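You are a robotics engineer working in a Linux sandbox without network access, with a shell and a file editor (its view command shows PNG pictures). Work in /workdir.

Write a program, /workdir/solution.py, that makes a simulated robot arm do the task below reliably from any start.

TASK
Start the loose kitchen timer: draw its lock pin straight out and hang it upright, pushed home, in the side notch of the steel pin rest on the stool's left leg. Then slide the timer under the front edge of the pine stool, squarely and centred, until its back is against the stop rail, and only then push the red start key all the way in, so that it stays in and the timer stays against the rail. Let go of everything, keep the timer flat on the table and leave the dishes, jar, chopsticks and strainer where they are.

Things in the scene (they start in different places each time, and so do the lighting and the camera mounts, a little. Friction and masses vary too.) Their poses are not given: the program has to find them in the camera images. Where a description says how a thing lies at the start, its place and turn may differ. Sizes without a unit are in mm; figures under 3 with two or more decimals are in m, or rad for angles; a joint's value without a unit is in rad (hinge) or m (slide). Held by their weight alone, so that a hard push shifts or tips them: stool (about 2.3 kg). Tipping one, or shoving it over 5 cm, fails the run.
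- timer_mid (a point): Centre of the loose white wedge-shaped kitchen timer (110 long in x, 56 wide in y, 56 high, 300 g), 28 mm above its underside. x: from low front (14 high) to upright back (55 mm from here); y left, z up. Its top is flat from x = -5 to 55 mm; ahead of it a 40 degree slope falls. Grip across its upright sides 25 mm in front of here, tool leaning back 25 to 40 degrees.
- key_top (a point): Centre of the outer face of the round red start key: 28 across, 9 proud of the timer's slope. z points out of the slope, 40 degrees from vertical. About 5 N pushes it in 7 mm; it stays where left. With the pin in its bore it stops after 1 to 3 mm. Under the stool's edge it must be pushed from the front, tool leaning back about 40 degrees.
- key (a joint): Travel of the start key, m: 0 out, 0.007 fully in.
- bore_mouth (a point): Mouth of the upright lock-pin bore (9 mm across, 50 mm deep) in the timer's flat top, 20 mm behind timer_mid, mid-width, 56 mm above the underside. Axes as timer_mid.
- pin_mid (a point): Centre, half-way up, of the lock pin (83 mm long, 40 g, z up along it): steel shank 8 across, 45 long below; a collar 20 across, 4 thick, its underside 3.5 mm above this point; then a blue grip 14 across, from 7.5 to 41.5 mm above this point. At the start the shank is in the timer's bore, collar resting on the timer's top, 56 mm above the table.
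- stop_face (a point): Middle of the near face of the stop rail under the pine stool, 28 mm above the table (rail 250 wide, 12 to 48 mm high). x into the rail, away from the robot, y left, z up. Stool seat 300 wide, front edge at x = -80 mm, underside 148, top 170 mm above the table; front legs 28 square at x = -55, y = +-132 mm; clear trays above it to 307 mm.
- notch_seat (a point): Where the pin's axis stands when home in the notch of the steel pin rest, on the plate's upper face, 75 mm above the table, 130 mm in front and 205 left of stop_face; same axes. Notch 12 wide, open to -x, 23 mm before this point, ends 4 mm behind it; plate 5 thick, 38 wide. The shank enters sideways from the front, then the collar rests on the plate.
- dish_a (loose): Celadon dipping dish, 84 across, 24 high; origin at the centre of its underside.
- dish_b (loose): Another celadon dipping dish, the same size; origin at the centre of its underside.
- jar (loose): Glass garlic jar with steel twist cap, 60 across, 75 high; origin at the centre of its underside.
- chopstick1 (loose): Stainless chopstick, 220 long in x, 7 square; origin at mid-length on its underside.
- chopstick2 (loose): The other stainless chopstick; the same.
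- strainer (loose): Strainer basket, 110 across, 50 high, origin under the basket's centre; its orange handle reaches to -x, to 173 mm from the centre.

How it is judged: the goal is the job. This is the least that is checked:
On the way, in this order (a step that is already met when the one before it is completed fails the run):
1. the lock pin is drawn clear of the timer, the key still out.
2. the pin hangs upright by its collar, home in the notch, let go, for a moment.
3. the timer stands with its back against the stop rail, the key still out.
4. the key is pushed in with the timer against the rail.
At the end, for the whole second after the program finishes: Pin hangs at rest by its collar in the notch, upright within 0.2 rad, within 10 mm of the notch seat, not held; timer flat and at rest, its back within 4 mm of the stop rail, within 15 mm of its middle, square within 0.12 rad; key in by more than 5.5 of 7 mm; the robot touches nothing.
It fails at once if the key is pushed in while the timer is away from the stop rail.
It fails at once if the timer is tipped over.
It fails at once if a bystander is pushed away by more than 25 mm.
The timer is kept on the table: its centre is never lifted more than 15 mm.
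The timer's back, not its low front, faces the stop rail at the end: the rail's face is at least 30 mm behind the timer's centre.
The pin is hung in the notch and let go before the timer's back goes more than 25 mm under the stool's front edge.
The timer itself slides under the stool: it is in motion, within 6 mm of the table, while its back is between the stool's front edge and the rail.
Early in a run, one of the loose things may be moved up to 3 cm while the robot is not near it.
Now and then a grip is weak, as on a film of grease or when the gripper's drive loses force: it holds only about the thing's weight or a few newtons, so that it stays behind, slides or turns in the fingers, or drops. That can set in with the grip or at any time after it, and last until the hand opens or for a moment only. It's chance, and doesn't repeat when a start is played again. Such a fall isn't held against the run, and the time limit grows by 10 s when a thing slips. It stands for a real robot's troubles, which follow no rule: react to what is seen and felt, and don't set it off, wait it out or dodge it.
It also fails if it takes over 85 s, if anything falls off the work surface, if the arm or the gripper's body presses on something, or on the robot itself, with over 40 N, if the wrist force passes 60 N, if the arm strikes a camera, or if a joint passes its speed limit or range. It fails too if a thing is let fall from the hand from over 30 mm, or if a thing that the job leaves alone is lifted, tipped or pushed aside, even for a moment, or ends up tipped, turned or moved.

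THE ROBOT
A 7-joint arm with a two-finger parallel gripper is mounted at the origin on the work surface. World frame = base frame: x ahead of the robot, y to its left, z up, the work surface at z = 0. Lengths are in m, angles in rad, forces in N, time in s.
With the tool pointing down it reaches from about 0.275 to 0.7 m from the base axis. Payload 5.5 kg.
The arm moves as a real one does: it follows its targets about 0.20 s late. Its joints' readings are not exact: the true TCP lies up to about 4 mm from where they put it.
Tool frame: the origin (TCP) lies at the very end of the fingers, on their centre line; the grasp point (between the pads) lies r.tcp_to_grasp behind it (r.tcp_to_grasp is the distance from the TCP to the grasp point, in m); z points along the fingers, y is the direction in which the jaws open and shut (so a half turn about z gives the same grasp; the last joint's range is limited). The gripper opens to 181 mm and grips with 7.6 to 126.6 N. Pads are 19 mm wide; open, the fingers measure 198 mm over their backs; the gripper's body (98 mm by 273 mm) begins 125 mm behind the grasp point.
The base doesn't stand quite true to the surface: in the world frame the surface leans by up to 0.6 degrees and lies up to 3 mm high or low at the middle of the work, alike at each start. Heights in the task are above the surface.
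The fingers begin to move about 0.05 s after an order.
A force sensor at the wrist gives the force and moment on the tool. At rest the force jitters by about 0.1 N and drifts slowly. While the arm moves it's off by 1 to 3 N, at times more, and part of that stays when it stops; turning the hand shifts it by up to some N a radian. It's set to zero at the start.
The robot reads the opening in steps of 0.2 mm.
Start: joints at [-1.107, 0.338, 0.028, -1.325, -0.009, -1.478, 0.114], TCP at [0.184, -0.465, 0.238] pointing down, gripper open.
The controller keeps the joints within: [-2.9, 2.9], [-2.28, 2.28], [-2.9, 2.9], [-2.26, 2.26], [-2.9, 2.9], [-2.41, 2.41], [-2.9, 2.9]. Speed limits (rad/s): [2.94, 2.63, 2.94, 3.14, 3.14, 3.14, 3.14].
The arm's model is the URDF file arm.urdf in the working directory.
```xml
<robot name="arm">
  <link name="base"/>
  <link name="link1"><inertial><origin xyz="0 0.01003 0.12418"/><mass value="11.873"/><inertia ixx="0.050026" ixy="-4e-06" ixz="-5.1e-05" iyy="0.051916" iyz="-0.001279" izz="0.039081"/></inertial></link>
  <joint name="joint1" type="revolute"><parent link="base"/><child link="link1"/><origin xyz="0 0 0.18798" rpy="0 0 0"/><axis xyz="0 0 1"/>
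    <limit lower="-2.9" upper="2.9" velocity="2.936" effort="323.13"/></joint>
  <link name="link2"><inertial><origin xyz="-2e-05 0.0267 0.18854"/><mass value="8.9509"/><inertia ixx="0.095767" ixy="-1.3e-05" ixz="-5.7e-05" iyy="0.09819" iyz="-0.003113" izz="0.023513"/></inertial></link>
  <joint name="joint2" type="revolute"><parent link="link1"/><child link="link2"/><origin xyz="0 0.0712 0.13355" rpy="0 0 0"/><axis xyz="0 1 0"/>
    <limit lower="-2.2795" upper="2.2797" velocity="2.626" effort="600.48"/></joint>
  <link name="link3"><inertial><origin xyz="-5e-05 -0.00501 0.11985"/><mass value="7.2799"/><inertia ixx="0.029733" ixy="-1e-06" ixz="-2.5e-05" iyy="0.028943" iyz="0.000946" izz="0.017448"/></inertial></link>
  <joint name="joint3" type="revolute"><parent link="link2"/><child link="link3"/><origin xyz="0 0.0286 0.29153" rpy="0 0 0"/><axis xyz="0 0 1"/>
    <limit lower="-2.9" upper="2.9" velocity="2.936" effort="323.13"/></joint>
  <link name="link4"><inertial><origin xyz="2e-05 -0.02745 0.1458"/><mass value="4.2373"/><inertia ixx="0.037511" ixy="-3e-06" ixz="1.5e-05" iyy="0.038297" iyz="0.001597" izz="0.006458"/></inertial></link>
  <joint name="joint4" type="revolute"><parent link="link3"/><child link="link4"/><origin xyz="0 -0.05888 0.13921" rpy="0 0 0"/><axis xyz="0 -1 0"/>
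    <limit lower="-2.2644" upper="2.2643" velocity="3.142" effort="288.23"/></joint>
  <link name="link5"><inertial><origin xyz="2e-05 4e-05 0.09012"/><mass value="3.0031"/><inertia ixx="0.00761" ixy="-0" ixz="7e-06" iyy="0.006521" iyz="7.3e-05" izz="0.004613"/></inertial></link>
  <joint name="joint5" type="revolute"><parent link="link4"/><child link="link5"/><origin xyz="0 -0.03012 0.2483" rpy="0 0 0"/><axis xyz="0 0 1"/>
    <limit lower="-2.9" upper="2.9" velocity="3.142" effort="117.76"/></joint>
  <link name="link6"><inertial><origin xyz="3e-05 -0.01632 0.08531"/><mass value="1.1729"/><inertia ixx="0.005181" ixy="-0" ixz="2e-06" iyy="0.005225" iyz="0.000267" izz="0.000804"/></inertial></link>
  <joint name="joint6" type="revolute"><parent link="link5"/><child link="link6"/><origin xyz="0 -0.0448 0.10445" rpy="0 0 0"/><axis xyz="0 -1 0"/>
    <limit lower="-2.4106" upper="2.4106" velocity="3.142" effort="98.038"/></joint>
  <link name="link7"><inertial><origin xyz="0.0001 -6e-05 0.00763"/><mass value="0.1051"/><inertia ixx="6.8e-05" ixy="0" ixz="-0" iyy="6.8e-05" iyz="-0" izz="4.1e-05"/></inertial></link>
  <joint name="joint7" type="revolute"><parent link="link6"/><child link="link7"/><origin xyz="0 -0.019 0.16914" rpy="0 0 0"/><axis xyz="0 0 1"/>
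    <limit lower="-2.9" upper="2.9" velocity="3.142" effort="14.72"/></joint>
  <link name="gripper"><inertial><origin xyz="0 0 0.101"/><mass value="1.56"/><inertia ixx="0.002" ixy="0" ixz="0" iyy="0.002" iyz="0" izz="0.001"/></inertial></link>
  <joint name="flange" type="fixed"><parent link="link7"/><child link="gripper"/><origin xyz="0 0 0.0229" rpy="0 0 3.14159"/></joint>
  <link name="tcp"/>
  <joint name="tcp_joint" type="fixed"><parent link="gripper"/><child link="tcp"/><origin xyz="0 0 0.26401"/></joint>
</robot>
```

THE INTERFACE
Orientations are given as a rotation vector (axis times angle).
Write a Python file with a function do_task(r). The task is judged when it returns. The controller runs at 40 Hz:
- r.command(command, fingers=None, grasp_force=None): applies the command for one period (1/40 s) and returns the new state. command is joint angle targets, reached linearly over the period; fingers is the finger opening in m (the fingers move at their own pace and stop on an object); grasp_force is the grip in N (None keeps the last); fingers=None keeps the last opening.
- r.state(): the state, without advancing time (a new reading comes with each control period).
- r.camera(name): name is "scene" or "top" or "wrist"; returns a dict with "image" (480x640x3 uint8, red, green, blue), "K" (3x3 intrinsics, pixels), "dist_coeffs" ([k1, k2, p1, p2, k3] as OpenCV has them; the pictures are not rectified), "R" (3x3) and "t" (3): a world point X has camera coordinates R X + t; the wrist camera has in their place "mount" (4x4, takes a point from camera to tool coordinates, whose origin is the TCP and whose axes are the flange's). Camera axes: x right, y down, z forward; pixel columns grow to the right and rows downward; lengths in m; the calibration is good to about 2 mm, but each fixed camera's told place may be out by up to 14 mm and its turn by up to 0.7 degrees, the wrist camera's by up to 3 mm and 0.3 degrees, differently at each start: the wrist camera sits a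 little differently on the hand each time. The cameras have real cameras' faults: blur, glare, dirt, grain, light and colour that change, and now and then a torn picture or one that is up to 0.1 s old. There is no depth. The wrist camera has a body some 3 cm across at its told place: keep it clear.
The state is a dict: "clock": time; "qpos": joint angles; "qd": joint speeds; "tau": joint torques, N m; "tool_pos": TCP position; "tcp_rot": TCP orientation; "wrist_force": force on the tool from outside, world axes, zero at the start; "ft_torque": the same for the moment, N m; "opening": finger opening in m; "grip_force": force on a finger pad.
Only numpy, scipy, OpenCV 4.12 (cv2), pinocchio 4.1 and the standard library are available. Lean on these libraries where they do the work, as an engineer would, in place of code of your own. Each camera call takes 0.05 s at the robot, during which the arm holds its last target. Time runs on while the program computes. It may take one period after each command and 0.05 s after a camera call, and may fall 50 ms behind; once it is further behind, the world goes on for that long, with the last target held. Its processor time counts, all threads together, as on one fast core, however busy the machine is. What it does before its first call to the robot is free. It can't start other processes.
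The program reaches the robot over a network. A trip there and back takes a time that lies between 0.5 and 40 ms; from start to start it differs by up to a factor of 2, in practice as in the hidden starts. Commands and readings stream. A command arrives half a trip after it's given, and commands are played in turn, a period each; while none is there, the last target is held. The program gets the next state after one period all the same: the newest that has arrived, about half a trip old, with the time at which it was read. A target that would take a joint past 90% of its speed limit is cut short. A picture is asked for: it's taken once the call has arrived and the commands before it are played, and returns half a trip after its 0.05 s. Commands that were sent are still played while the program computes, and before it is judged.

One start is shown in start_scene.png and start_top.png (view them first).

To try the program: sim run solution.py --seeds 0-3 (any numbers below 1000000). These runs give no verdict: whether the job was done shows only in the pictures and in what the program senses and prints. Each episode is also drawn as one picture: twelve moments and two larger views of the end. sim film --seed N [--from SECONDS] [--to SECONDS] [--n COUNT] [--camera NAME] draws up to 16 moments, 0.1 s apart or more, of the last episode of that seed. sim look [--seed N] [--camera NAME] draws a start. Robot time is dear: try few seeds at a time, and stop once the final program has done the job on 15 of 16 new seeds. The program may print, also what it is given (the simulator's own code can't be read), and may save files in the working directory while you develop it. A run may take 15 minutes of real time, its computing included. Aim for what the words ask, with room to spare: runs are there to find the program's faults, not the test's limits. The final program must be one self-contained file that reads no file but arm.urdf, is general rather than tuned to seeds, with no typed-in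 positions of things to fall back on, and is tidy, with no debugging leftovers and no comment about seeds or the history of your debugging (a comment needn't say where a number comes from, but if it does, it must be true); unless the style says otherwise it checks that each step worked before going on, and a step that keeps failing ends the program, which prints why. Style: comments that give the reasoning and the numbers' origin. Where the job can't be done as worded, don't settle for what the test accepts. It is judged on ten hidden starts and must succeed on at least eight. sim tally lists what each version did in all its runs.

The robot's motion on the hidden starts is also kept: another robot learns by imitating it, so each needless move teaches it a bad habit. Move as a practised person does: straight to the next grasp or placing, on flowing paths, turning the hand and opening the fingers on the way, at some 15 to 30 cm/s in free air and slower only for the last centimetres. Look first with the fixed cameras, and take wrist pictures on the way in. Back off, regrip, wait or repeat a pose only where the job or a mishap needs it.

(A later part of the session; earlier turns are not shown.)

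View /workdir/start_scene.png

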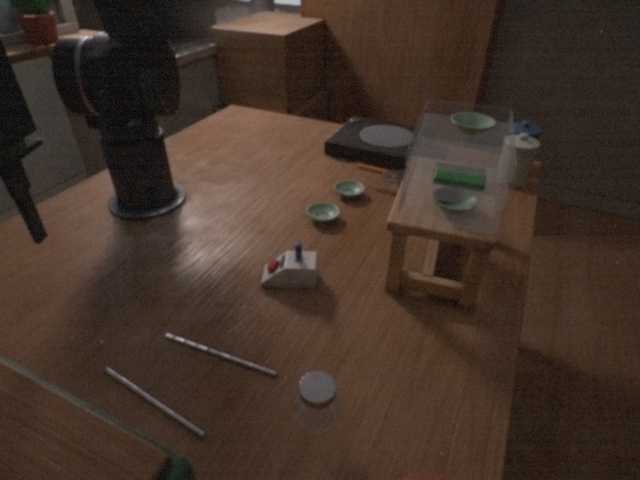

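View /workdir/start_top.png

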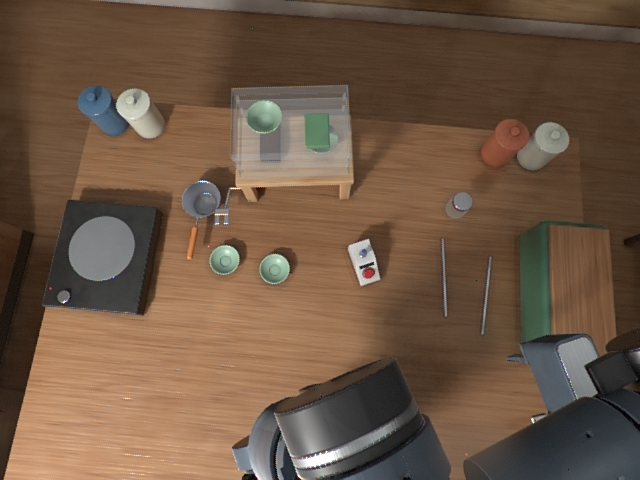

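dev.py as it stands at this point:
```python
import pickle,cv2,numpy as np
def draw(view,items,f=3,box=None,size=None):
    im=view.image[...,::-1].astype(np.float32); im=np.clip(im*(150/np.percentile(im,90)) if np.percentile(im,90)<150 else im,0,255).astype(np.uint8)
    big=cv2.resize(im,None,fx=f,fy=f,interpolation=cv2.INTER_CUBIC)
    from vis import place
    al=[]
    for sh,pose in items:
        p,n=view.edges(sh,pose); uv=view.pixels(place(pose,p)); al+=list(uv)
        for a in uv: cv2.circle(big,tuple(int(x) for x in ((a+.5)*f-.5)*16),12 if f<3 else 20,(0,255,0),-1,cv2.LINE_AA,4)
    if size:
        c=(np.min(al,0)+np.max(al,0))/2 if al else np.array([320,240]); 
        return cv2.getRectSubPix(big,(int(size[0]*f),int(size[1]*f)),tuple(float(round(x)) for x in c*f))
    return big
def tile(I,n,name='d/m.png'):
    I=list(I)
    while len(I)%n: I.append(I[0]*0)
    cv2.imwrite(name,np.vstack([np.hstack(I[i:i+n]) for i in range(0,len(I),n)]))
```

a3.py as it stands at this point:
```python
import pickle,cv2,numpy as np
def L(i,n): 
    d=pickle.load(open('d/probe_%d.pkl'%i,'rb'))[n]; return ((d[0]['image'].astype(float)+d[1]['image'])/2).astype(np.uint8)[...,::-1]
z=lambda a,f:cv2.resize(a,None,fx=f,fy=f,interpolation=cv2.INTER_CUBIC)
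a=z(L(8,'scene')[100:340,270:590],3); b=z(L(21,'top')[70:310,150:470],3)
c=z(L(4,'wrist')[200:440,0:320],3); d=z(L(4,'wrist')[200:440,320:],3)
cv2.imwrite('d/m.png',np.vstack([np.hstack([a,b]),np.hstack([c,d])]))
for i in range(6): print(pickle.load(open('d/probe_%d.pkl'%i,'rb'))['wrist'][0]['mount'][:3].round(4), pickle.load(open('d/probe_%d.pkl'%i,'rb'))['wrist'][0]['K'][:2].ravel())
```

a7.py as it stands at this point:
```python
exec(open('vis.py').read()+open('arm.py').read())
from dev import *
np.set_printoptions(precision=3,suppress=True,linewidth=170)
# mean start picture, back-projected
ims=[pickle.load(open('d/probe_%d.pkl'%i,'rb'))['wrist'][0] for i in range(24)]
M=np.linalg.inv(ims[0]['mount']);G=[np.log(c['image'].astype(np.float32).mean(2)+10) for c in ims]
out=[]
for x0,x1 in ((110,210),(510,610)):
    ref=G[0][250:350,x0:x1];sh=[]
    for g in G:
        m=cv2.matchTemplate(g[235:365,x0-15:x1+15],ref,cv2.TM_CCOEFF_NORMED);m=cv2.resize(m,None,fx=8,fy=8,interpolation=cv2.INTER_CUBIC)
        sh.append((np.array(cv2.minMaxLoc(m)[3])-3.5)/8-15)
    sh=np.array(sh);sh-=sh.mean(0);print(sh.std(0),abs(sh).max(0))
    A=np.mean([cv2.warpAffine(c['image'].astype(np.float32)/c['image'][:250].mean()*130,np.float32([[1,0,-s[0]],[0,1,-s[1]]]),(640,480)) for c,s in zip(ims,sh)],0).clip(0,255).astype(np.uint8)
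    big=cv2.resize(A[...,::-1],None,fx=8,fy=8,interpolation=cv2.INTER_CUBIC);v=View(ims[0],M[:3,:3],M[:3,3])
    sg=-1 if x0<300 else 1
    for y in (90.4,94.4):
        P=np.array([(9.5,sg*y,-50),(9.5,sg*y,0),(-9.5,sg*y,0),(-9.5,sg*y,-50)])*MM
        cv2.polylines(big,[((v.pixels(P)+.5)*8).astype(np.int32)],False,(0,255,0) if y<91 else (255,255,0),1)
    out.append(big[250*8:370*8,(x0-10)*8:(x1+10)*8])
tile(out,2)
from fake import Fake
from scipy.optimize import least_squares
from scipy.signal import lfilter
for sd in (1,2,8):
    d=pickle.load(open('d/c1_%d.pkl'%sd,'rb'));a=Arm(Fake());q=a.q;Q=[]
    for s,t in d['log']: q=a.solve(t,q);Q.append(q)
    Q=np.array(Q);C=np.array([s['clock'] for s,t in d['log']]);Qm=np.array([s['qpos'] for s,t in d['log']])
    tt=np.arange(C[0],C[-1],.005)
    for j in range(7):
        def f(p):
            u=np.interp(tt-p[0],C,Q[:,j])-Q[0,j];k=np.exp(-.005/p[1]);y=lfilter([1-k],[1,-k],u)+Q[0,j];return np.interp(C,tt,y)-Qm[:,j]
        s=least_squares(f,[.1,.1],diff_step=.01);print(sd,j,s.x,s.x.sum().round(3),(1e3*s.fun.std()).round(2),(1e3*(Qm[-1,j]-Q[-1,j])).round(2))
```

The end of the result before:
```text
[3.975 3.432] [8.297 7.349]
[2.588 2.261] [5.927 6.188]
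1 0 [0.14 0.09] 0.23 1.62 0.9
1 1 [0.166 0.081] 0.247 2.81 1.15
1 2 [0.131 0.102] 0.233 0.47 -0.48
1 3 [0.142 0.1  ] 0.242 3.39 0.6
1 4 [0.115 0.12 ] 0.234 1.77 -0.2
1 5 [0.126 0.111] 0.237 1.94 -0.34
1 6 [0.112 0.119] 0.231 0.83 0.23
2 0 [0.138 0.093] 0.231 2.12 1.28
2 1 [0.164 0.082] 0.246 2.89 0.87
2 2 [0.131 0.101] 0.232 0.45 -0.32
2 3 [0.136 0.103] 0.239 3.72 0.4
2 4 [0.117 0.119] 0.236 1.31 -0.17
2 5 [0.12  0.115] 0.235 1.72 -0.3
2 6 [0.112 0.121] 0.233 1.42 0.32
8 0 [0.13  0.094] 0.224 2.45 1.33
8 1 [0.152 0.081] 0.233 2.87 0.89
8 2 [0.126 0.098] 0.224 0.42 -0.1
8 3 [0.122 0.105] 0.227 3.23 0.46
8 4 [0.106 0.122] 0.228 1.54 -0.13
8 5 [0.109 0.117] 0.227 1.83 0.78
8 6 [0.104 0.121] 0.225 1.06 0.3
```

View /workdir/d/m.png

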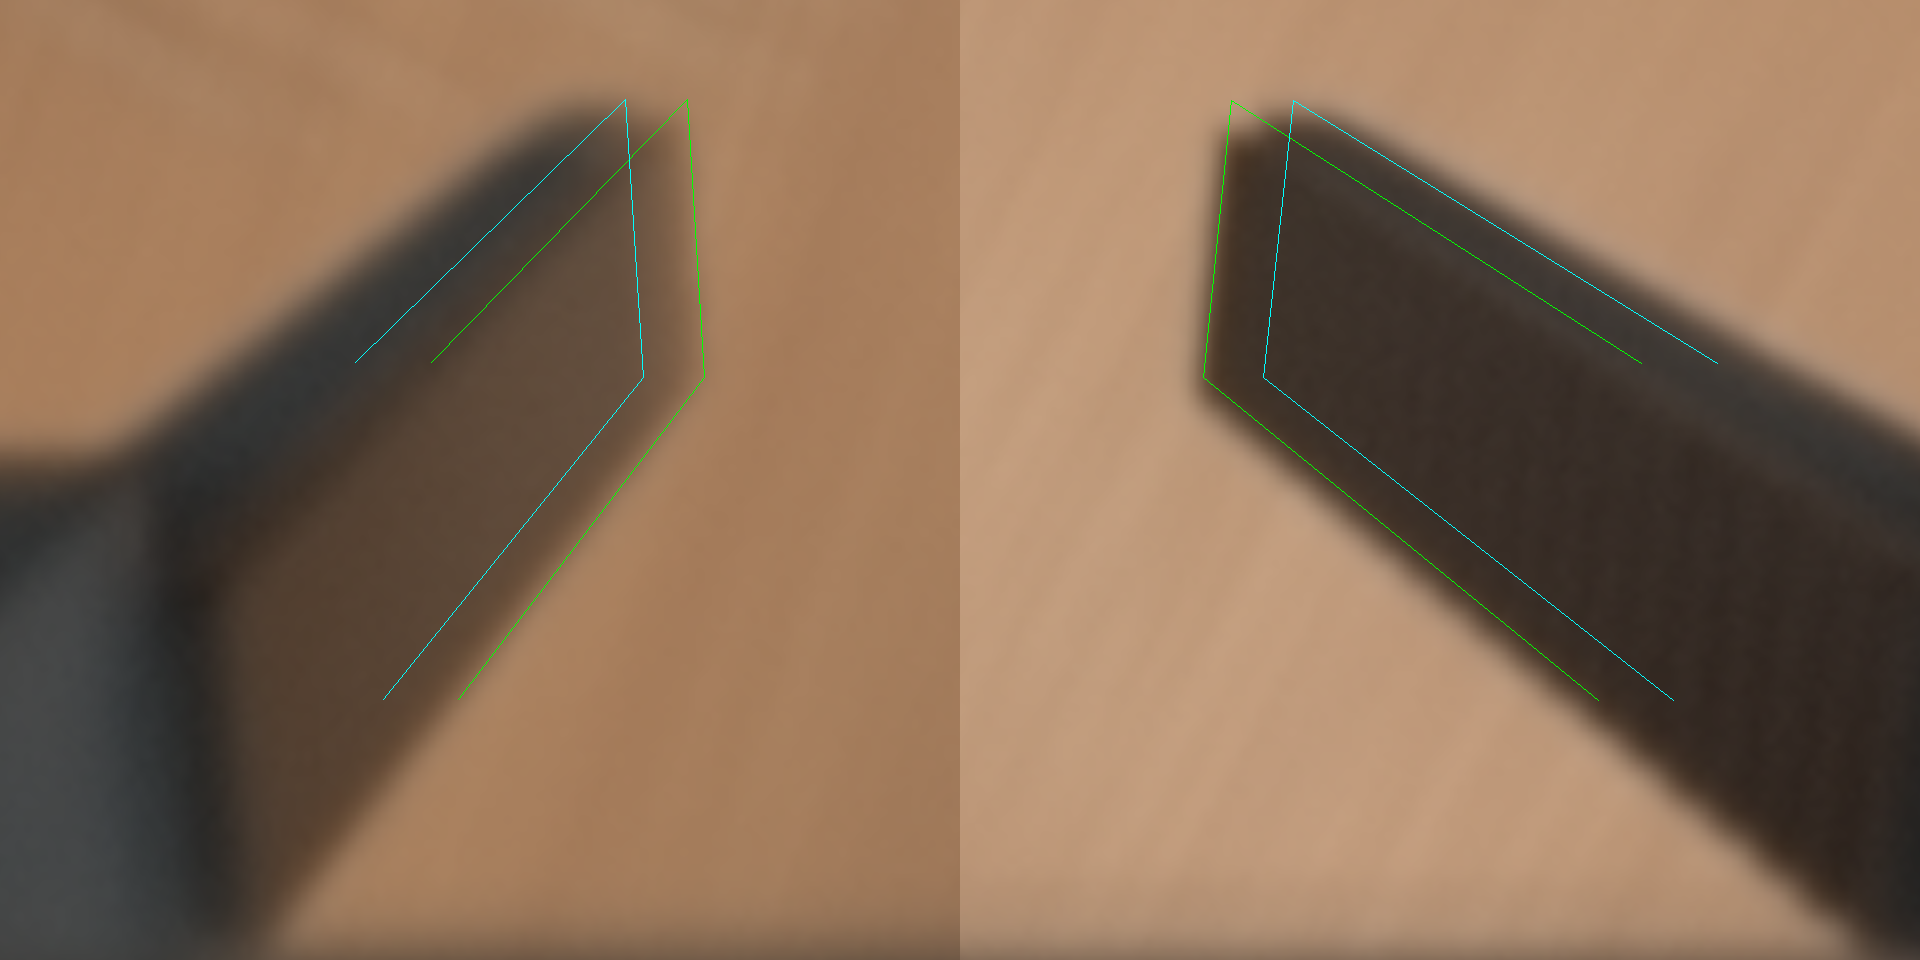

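```bash
cd /workdir; cat > a8.py <<'E'
exec(open('vis.py').read()+open('arm.py').read())
from dev import *
np.set_printoptions(precision=2,suppress=True,linewidth=170)
def cost(v,sh,p):
    P,n=v.edges(sh,p);o,c=nearest_edges(v,v.pixels(place(p,P)),n,2);return np.mean(c*np.exp(-o**2/2/.6**2))
def tune(make,par,views,poses,sig,steps,rounds=3):
    par=dict(par)
    for it in range(rounds):
        sh=make(**par);poses[:]=[refine(v,sh,p,p0,sig)[0] for v,p,p0 in zip(views,poses,P0)]
        for k in steps:
            c=np.arange(-4,5)*steps[k]/(1+it)+par[k]
            sc=[]
            for x in c:
                sh=make(**{**par,k:x});sc.append(np.mean([cost(v,sh,p) for v,p in zip(views,poses)]))
            par[k]=c[np.argmax(sc)]
        print({k:round(float(x),1) for k,x in par.items()},max(sc))
    return make(**par)
def fingers(inner=90.4,low=-9.5,o0=99,o1=101,top=9.5):
    s=Shape(3)
    for g in (-1,1):
        s.line((7,g*inner,0),(-9,g*inner,0),1.5);s.line((low,g*inner,-2),(low,g*inner,-56))
        s.line((9.5,g*o0,-2),(9.5,g*o1,-54));s.line((top,g*94.5,0),(top,g*98,0),1)
    return s
ims=[pickle.load(open('d/probe_%d.pkl'%i,'rb'))['wrist'][0] for i in range(24)]
M=np.linalg.inv(ims[0]['mount']);V=[View(c,M[:3,:3],M[:3,3]) for c in ims];F=fingers()
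poses=[search(v,F,np.zeros(3),(.006,.006),.001,[0],v.orientation(1.5))[0] for v in V];P0=[np.zeros(4)]*24
F=tune(fingers,dict(inner=90.4,low=-9.5,o0=99,o1=101,top=9.5),V,poses,(.003,.003,.003,.005),dict(low=.3,o0=.5,o1=.5,top=.3))
print(np.array(poses)*1e3,np.mean(poses,0)*1e3,[round(refine(v,F,p,p,(.003,)*4)[1],2) for v,p in zip(V,poses)])
tile([draw(v,[(F,p)],2)[500:720,200:] for v,p in zip(V,poses)][:12],2)
# wrist views
W=[];
for sd in (1,2,8):
    d=pickle.load(open('d/c1_%d.pkl'%sd,'rb'));off=poses[sd]
    for tag,b,c,a in d['shots']:
        if tag in 'tns':
            H=pin.SE3(Rotation.from_rotvec(b['tcp_rot']).as_matrix(),b['tool_pos'])*pin.SE3(rot_z(off[3]),off[:3]).inverse()*pin.SE3(c['mount']);H=H.inverse()
            W.append((tag,View(c,H.rotation.copy(),H.translation.copy(),lambda w:np.zeros(len(w),bool)),d))
def timer(kd=36,bez=17,d0=5,d1=13,dw=20,ch=60):
    s=Shape(6)
    s.prism([(-55, 0), (55, 0), (55, 56), (-5, 56), (-55, 14)], -28, 28)
    s.solid(s.ring(on_slope(kd, 0, 9), 14, 20, UP_SLOPE) + list(np.array(Shape(1).ring(on_slope(kd), 14, 12, UP_SLOPE))))
    s.ring(on_slope(kd,0,1),bez,20,UP_SLOPE)
    s.loop([on_slope(d0,-dw),on_slope(d0,dw),on_slope(d1,dw),on_slope(d1,-dw)],4)
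    s.solid(s.ring((20, 0, 94), 7, 10) + Shape(1).ring((20, 0, 60), 7, 6));s.rod((20, 0, 60), (20, 0, 94), 7, 4);s.ring((20, 0, 60), 10, 10)
    return s
V=[v for t,v,d in W if t=='t'];P0=[d['timer'] for t,v,d in W if t=='t'];T=timer()
poses=[search(v,T,p,(.05,.05),.003,p[3]+np.arange(-2,3)*.05,v.orientation(3))[0] for v,p in zip(V,P0)]
T=tune(timer,dict(kd=36,bez=17,d0=5,d1=13,dw=20),V,poses,(.02,.02,.004,.1),dict(kd=1,bez=.5,d0=1,d1=1,dw=1))
print(np.array(poses)*1e3)
I=[draw(v,[(T,p)],3,size=(210,210)) for v,p in zip(V,poses)];tile(I,3,'d/m2.png')
def stool(back=110,rl=85,pb=-112,rx=-55,ry=185,rz=72,rt=20,s0=20,s1=48,sw=8):
    s=Shape(14)
    s.box((-80, back), (-150, 150), (148, 170));s.box((0, rt), (-124, 124), (12, 48))
    for y in (-132, 132):
        s.box((-69, -41), (y - 14, y + 14), (0, 148),8);s.box((rl-14, rl+14), (y - 14, y + 14), (0, 148),8)
        s.box((-41,rl-14),(y-sw,y+sw),(s0,s1),8)
    s.loop([(-153, 186, 75), (-153, 199, 75), (-126, 199, 75), (-126, 211, 75), (-153, 211, 75),(-153, 224, 75), (pb, 224, 75), (pb, 186, 75)], 3)
    return s
V=[v for t,v,d in W if t in 'ns'];P0=[d['stool'] for t,v,d in W if t in 'ns'];S=stool()
poses=[search(v,S,p,(.04,.04),.003,p[3]+np.arange(-2,3)*.02,v.orientation(3))[0] for v,p in zip(V,P0)]
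S=tune(stool,dict(pb=-112),V,poses,(.02,.02,.004,.1),dict(pb=1));print(np.array(poses)*1e3);print(np.array([place(p,(-.13,.205,.075)) for p in poses])*1e3)
tile([draw(v,[(S,p)],1.5)[:540] for v,p in zip(V,poses)][:6],2,'d/m3.png')
D=[pickle.load(open('d/probe_%d.pkl'%i,'rb')) for i in (0,3,5,6,8,9,10,12,13,14,17,19,22)]
V=[View(dict(d['scene'][0],image=(d['scene'][0]['image']//2+d['scene'][1]['image']//2)),d['scene'][0]['R'],d['scene'][0]['t']) for d in D];P0=[]
for d in D:
    c=d['top'][0];v=View(c,c['R'],c['t']);p,_=search(v,S,np.array([.72,0,0]),(.1,.15),.006,np.arange(-.21,.22,.035),v.orientation(1.5));P0.append(refine(v,S,p,p,(.02,.02,.001,.2),(3,2))[0])
poses=[search(v,S,p,(.04,.04),.003,[p[3]],v.orientation(1.5))[0] for v,p in zip(V,P0)]
S=tune(stool,dict(back=110,rl=85,rt=20,s0=20,s1=48,sw=8),V,poses,(.02,.02,.001,.02),dict(back=3,rl=3,rt=2,s0=3,s1=3,sw=1.5),4)
tile([draw(v,[(S,p)],2.5,size=(250,260)) for v,p in zip(V,poses)][:6],3,'d/m4.png')
E
python a8.py
```

View /workdir/d/m2.png

View /workdir/d/m3.png

View /workdir/d/m4.png

```text
{'inner': 90.4, 'low': -9.2, 'o0': 98.5, 'o1': 101.0, 'top': 9.5} 0.6449985696689875
{'inner': 90.4, 'low': -9.2, 'o0': 98.2, 'o1': 101.0, 'top': 9.5} 0.6995718998673666
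{'inner': 90.4, 'low': -9.1, 'o0': 98.1, 'o1': 101.0, 'top': 9.5} 0.705682248284964
[[-2.08 -0.19 -1.11 -1.62]
 [-1.61 -2.83 -1.14 -0.88]
 [-2.47 -0.07 -0.01  3.63]
 [-0.28 -0.85 -1.71 -1.04]
 [-0.47 -0.8   1.44  3.59]
 [ 1.81  0.11  0.33  1.88]
 [-0.57  0.05 -2.93 -1.58]
 [-0.7  -1.27 -1.43 -1.25]
 [-1.2  -1.49 -1.2   2.82]
 [-0.13  0.55 -1.14  0.78]
 [-2.14 -2.85  0.76 -2.56]
 [-2.66  0.61  0.1   1.51]
 [ 0.29 -1.31 -2.71 -0.03]
 [-0.23  1.12 -2.34  1.33]
 [-1.56 -0.28 -1.17  0.49]
 [-0.45 -3.64 -2.8   1.51]
 [-2.13 -1.01 -2.21  2.47]
 [ 1.25 -1.   -3.04  2.3 ]
 [-2.13 -0.33 -2.31  4.06]
 [-0.97 -2.46 -0.71  2.65]
 [-0.66 -0.71 -1.68 -0.93]
 [ 0.68 -0.21 -2.08  1.08]
 [-0.97 -0.08  0.13 -1.45]
 [-1.38 -0.21 -3.75  2.94]] [-0.86 -0.8  -1.36  0.9 ] [0.85, 0.87, 0.79, 0.62, 0.63, 0.77, 0.75, 0.82, 0.72, 0.84, 0.82, 0.85, 0.88, 0.93, 0.88, 0.95, 0.89, 0.81, 0.77, 0.85, 0.84, 0.87, 0.67, 0.92]
{'kd': 32.0, 'bez': 17.5, 'd0': 5.0, 'd1': 14.0, 'dw': 20.0} 0.4349482682295332
{'kd': 31.0, 'bez': 17.2, 'd0': 5.0, 'd1': 14.0, 'dw': 20.5} 0.45650963630114455
{'kd': 31.0, 'bez': 17.2, 'd0': 4.7, 'd1': 14.0, 'dw': 20.5} 0.4620606701371528
[[ 575.03 -219.75    5.21  332.1 ]
 [ 575.96 -219.47    3.5   334.23]
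 [ 578.4   -85.43    2.18 -195.79]
 [ 578.18  -84.9     2.27 -197.5 ]
 [ 489.93  -90.56    2.42   67.73]
 [ 489.74  -90.45    0.99   58.21]]
{'pb': -112.0} 0.275121538018502
{'pb': -112.0} 0.28396121529061963
{'pb': -112.0} 0.2847580437868151
[[ 730.04   76.72    1.94   15.38]
 [ 731.33   75.84    0.94   19.92]
 [ 728.45   74.87    1.19   16.56]
 [ 731.5   -74.18    2.97 -127.63]
 [ 731.57  -73.6     0.98 -124.82]
 [ 730.58  -73.47   -1.6  -129.17]
 [ 761.78   49.05    1.22   71.53]
 [ 762.03   49.3     1.33   74.21]
 [ 761.88   50.44   -3.61   75.05]]
[[596.91 279.7   76.94]
 [597.27 278.21  75.94]
 [595.07 277.69  76.19]
 [628.65 145.7   77.97]
 [628.11 145.99  75.98]
 [628.07 146.57  73.4 ]
 [617.47 244.24  76.22]
 [617.19 244.1   76.33]
 [616.88 245.12  71.39]]
{'back': 110.0, 'rl': 91.0, 'rt': 20.0, 's0': 14.0, 's1': 48.0, 'sw': 8.0} 0.19414081803393327
{'back': 108.5, 'rl': 91.0, 'rt': 21.0, 's0': 14.0, 's1': 48.0, 'sw': 8.0} 0.2276293093320014
{'back': 108.5, 'rl': 91.0, 'rt': 21.0, 's0': 14.0, 's1': 48.0, 'sw': 8.0} 0.2334329913641255
{'back': 108.5, 'rl': 91.0, 'rt': 21.0, 's0': 14.0, 's1': 48.0, 'sw': 7.6} 0.23355687733563274
```

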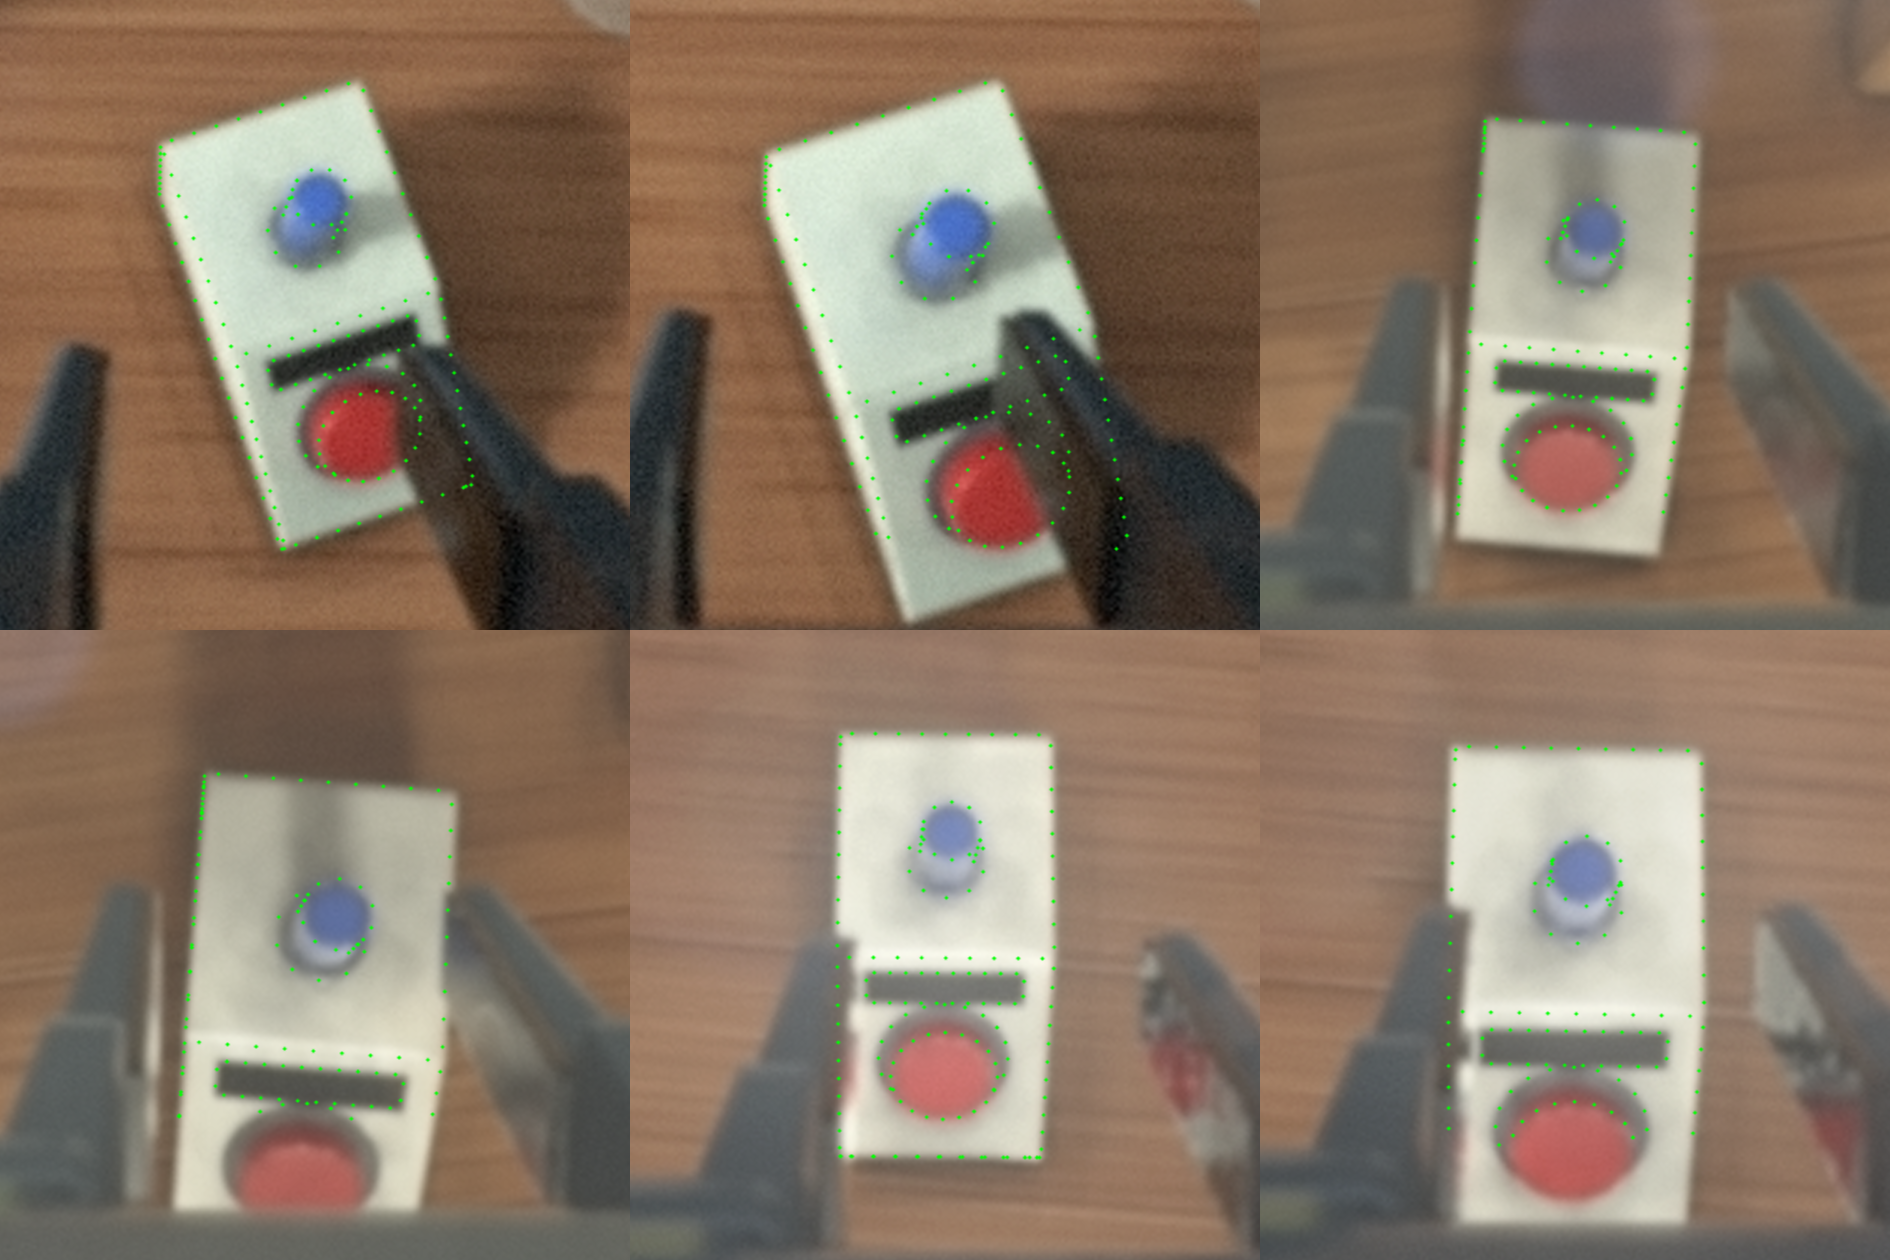

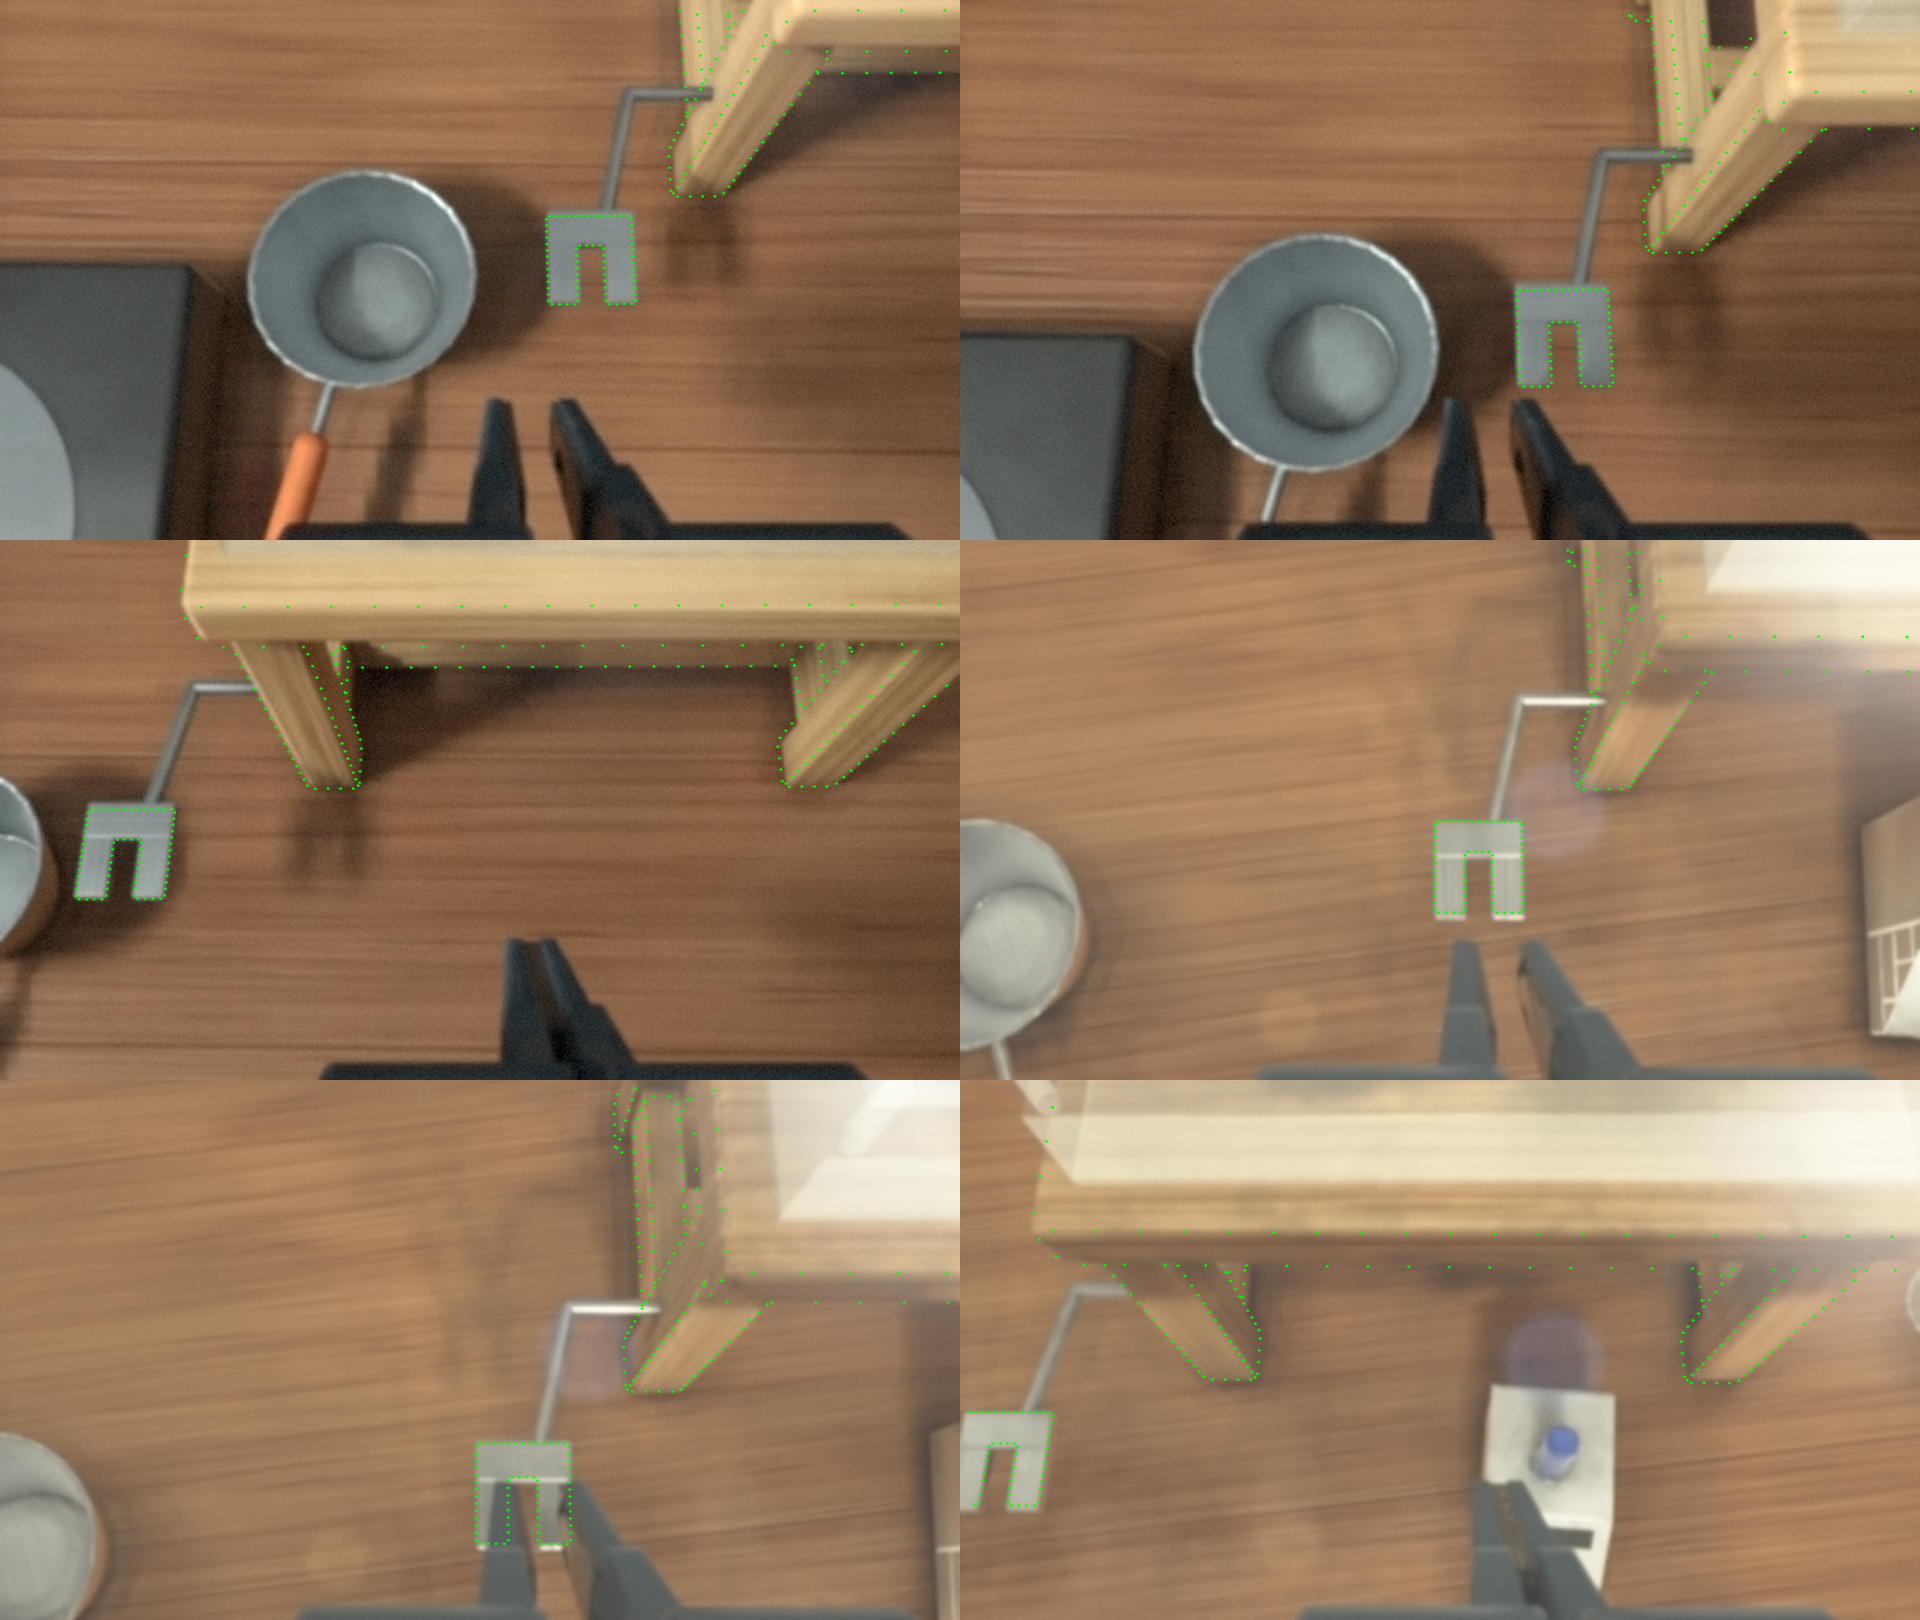

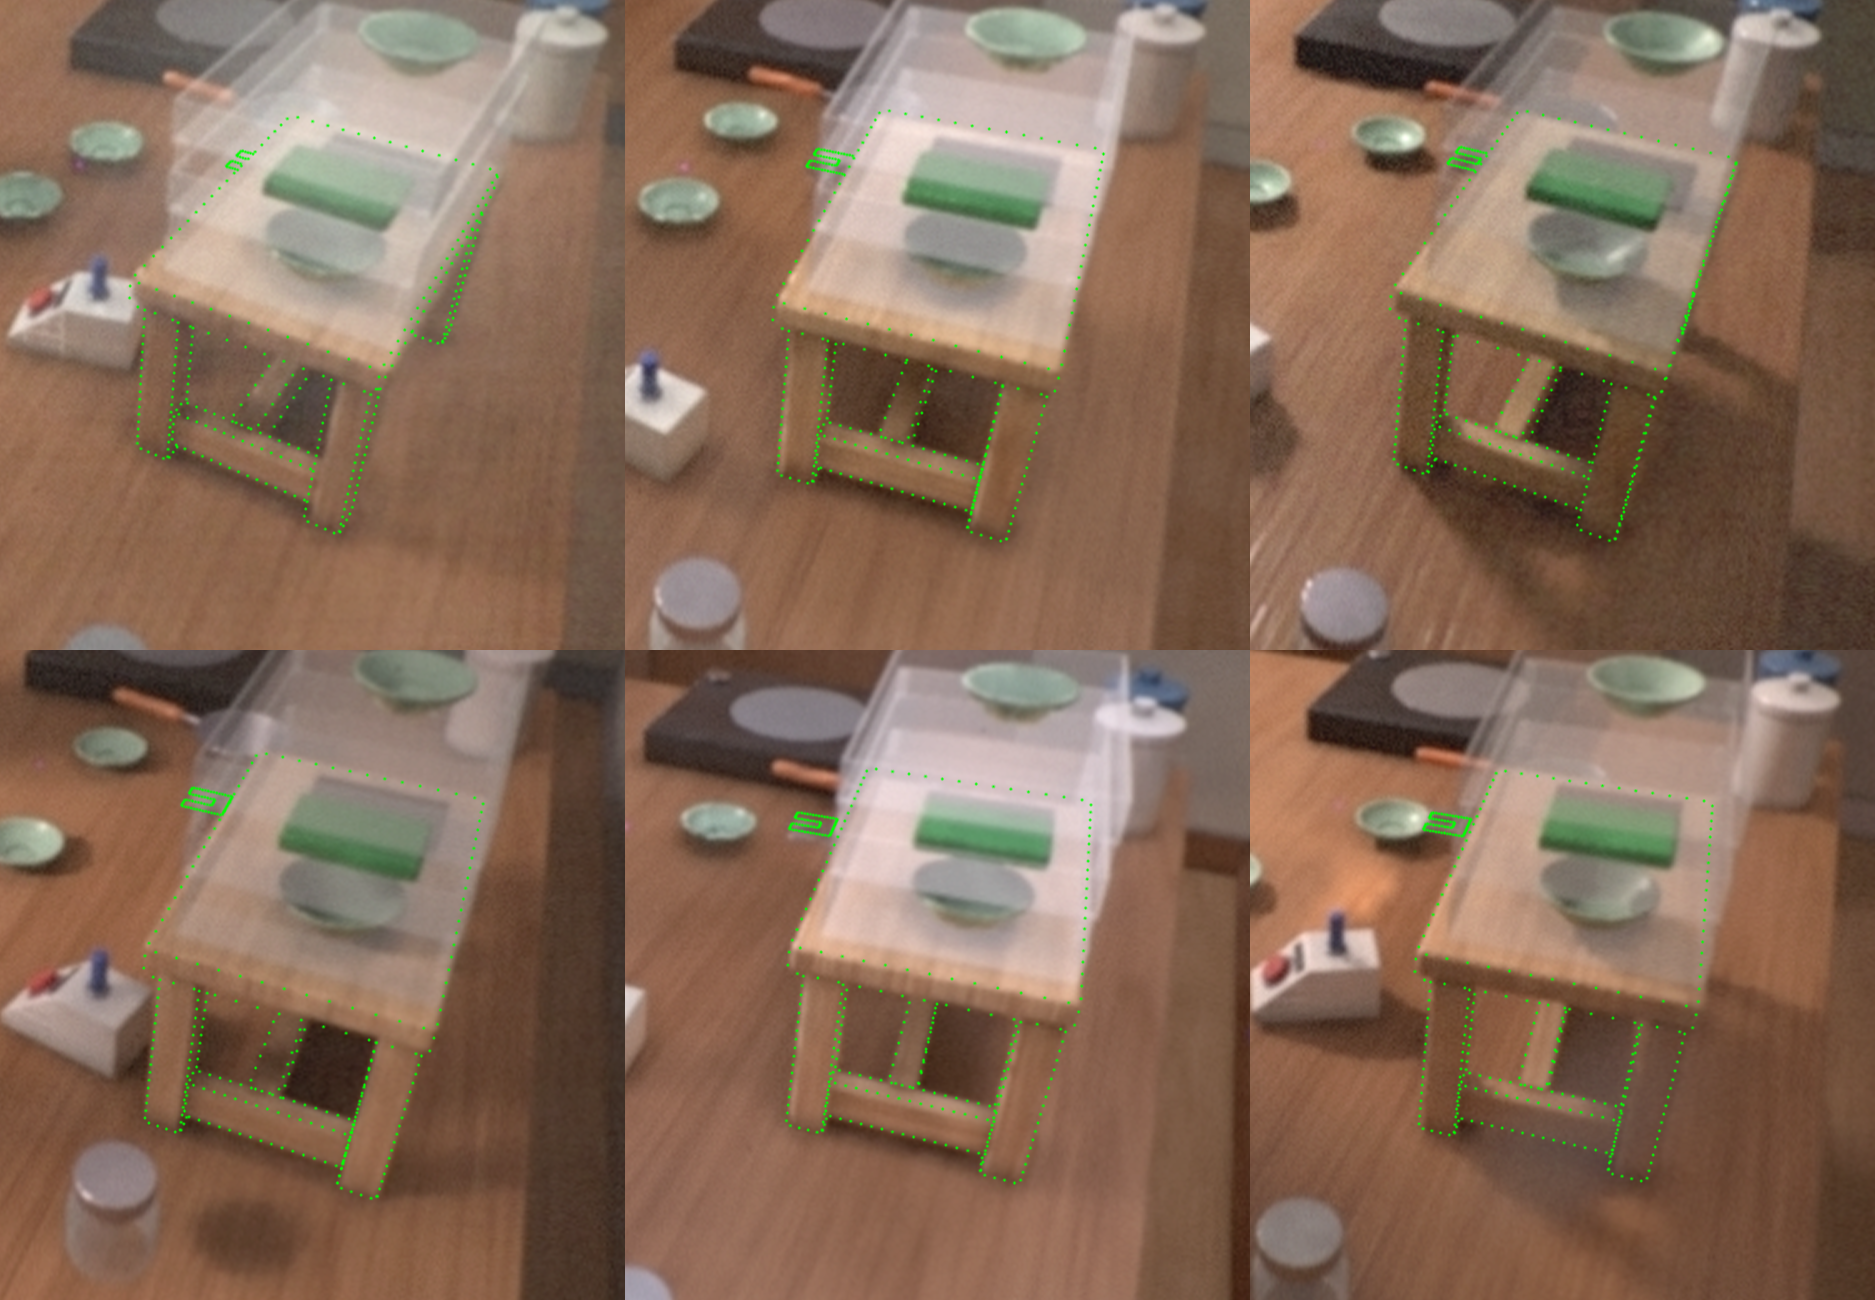

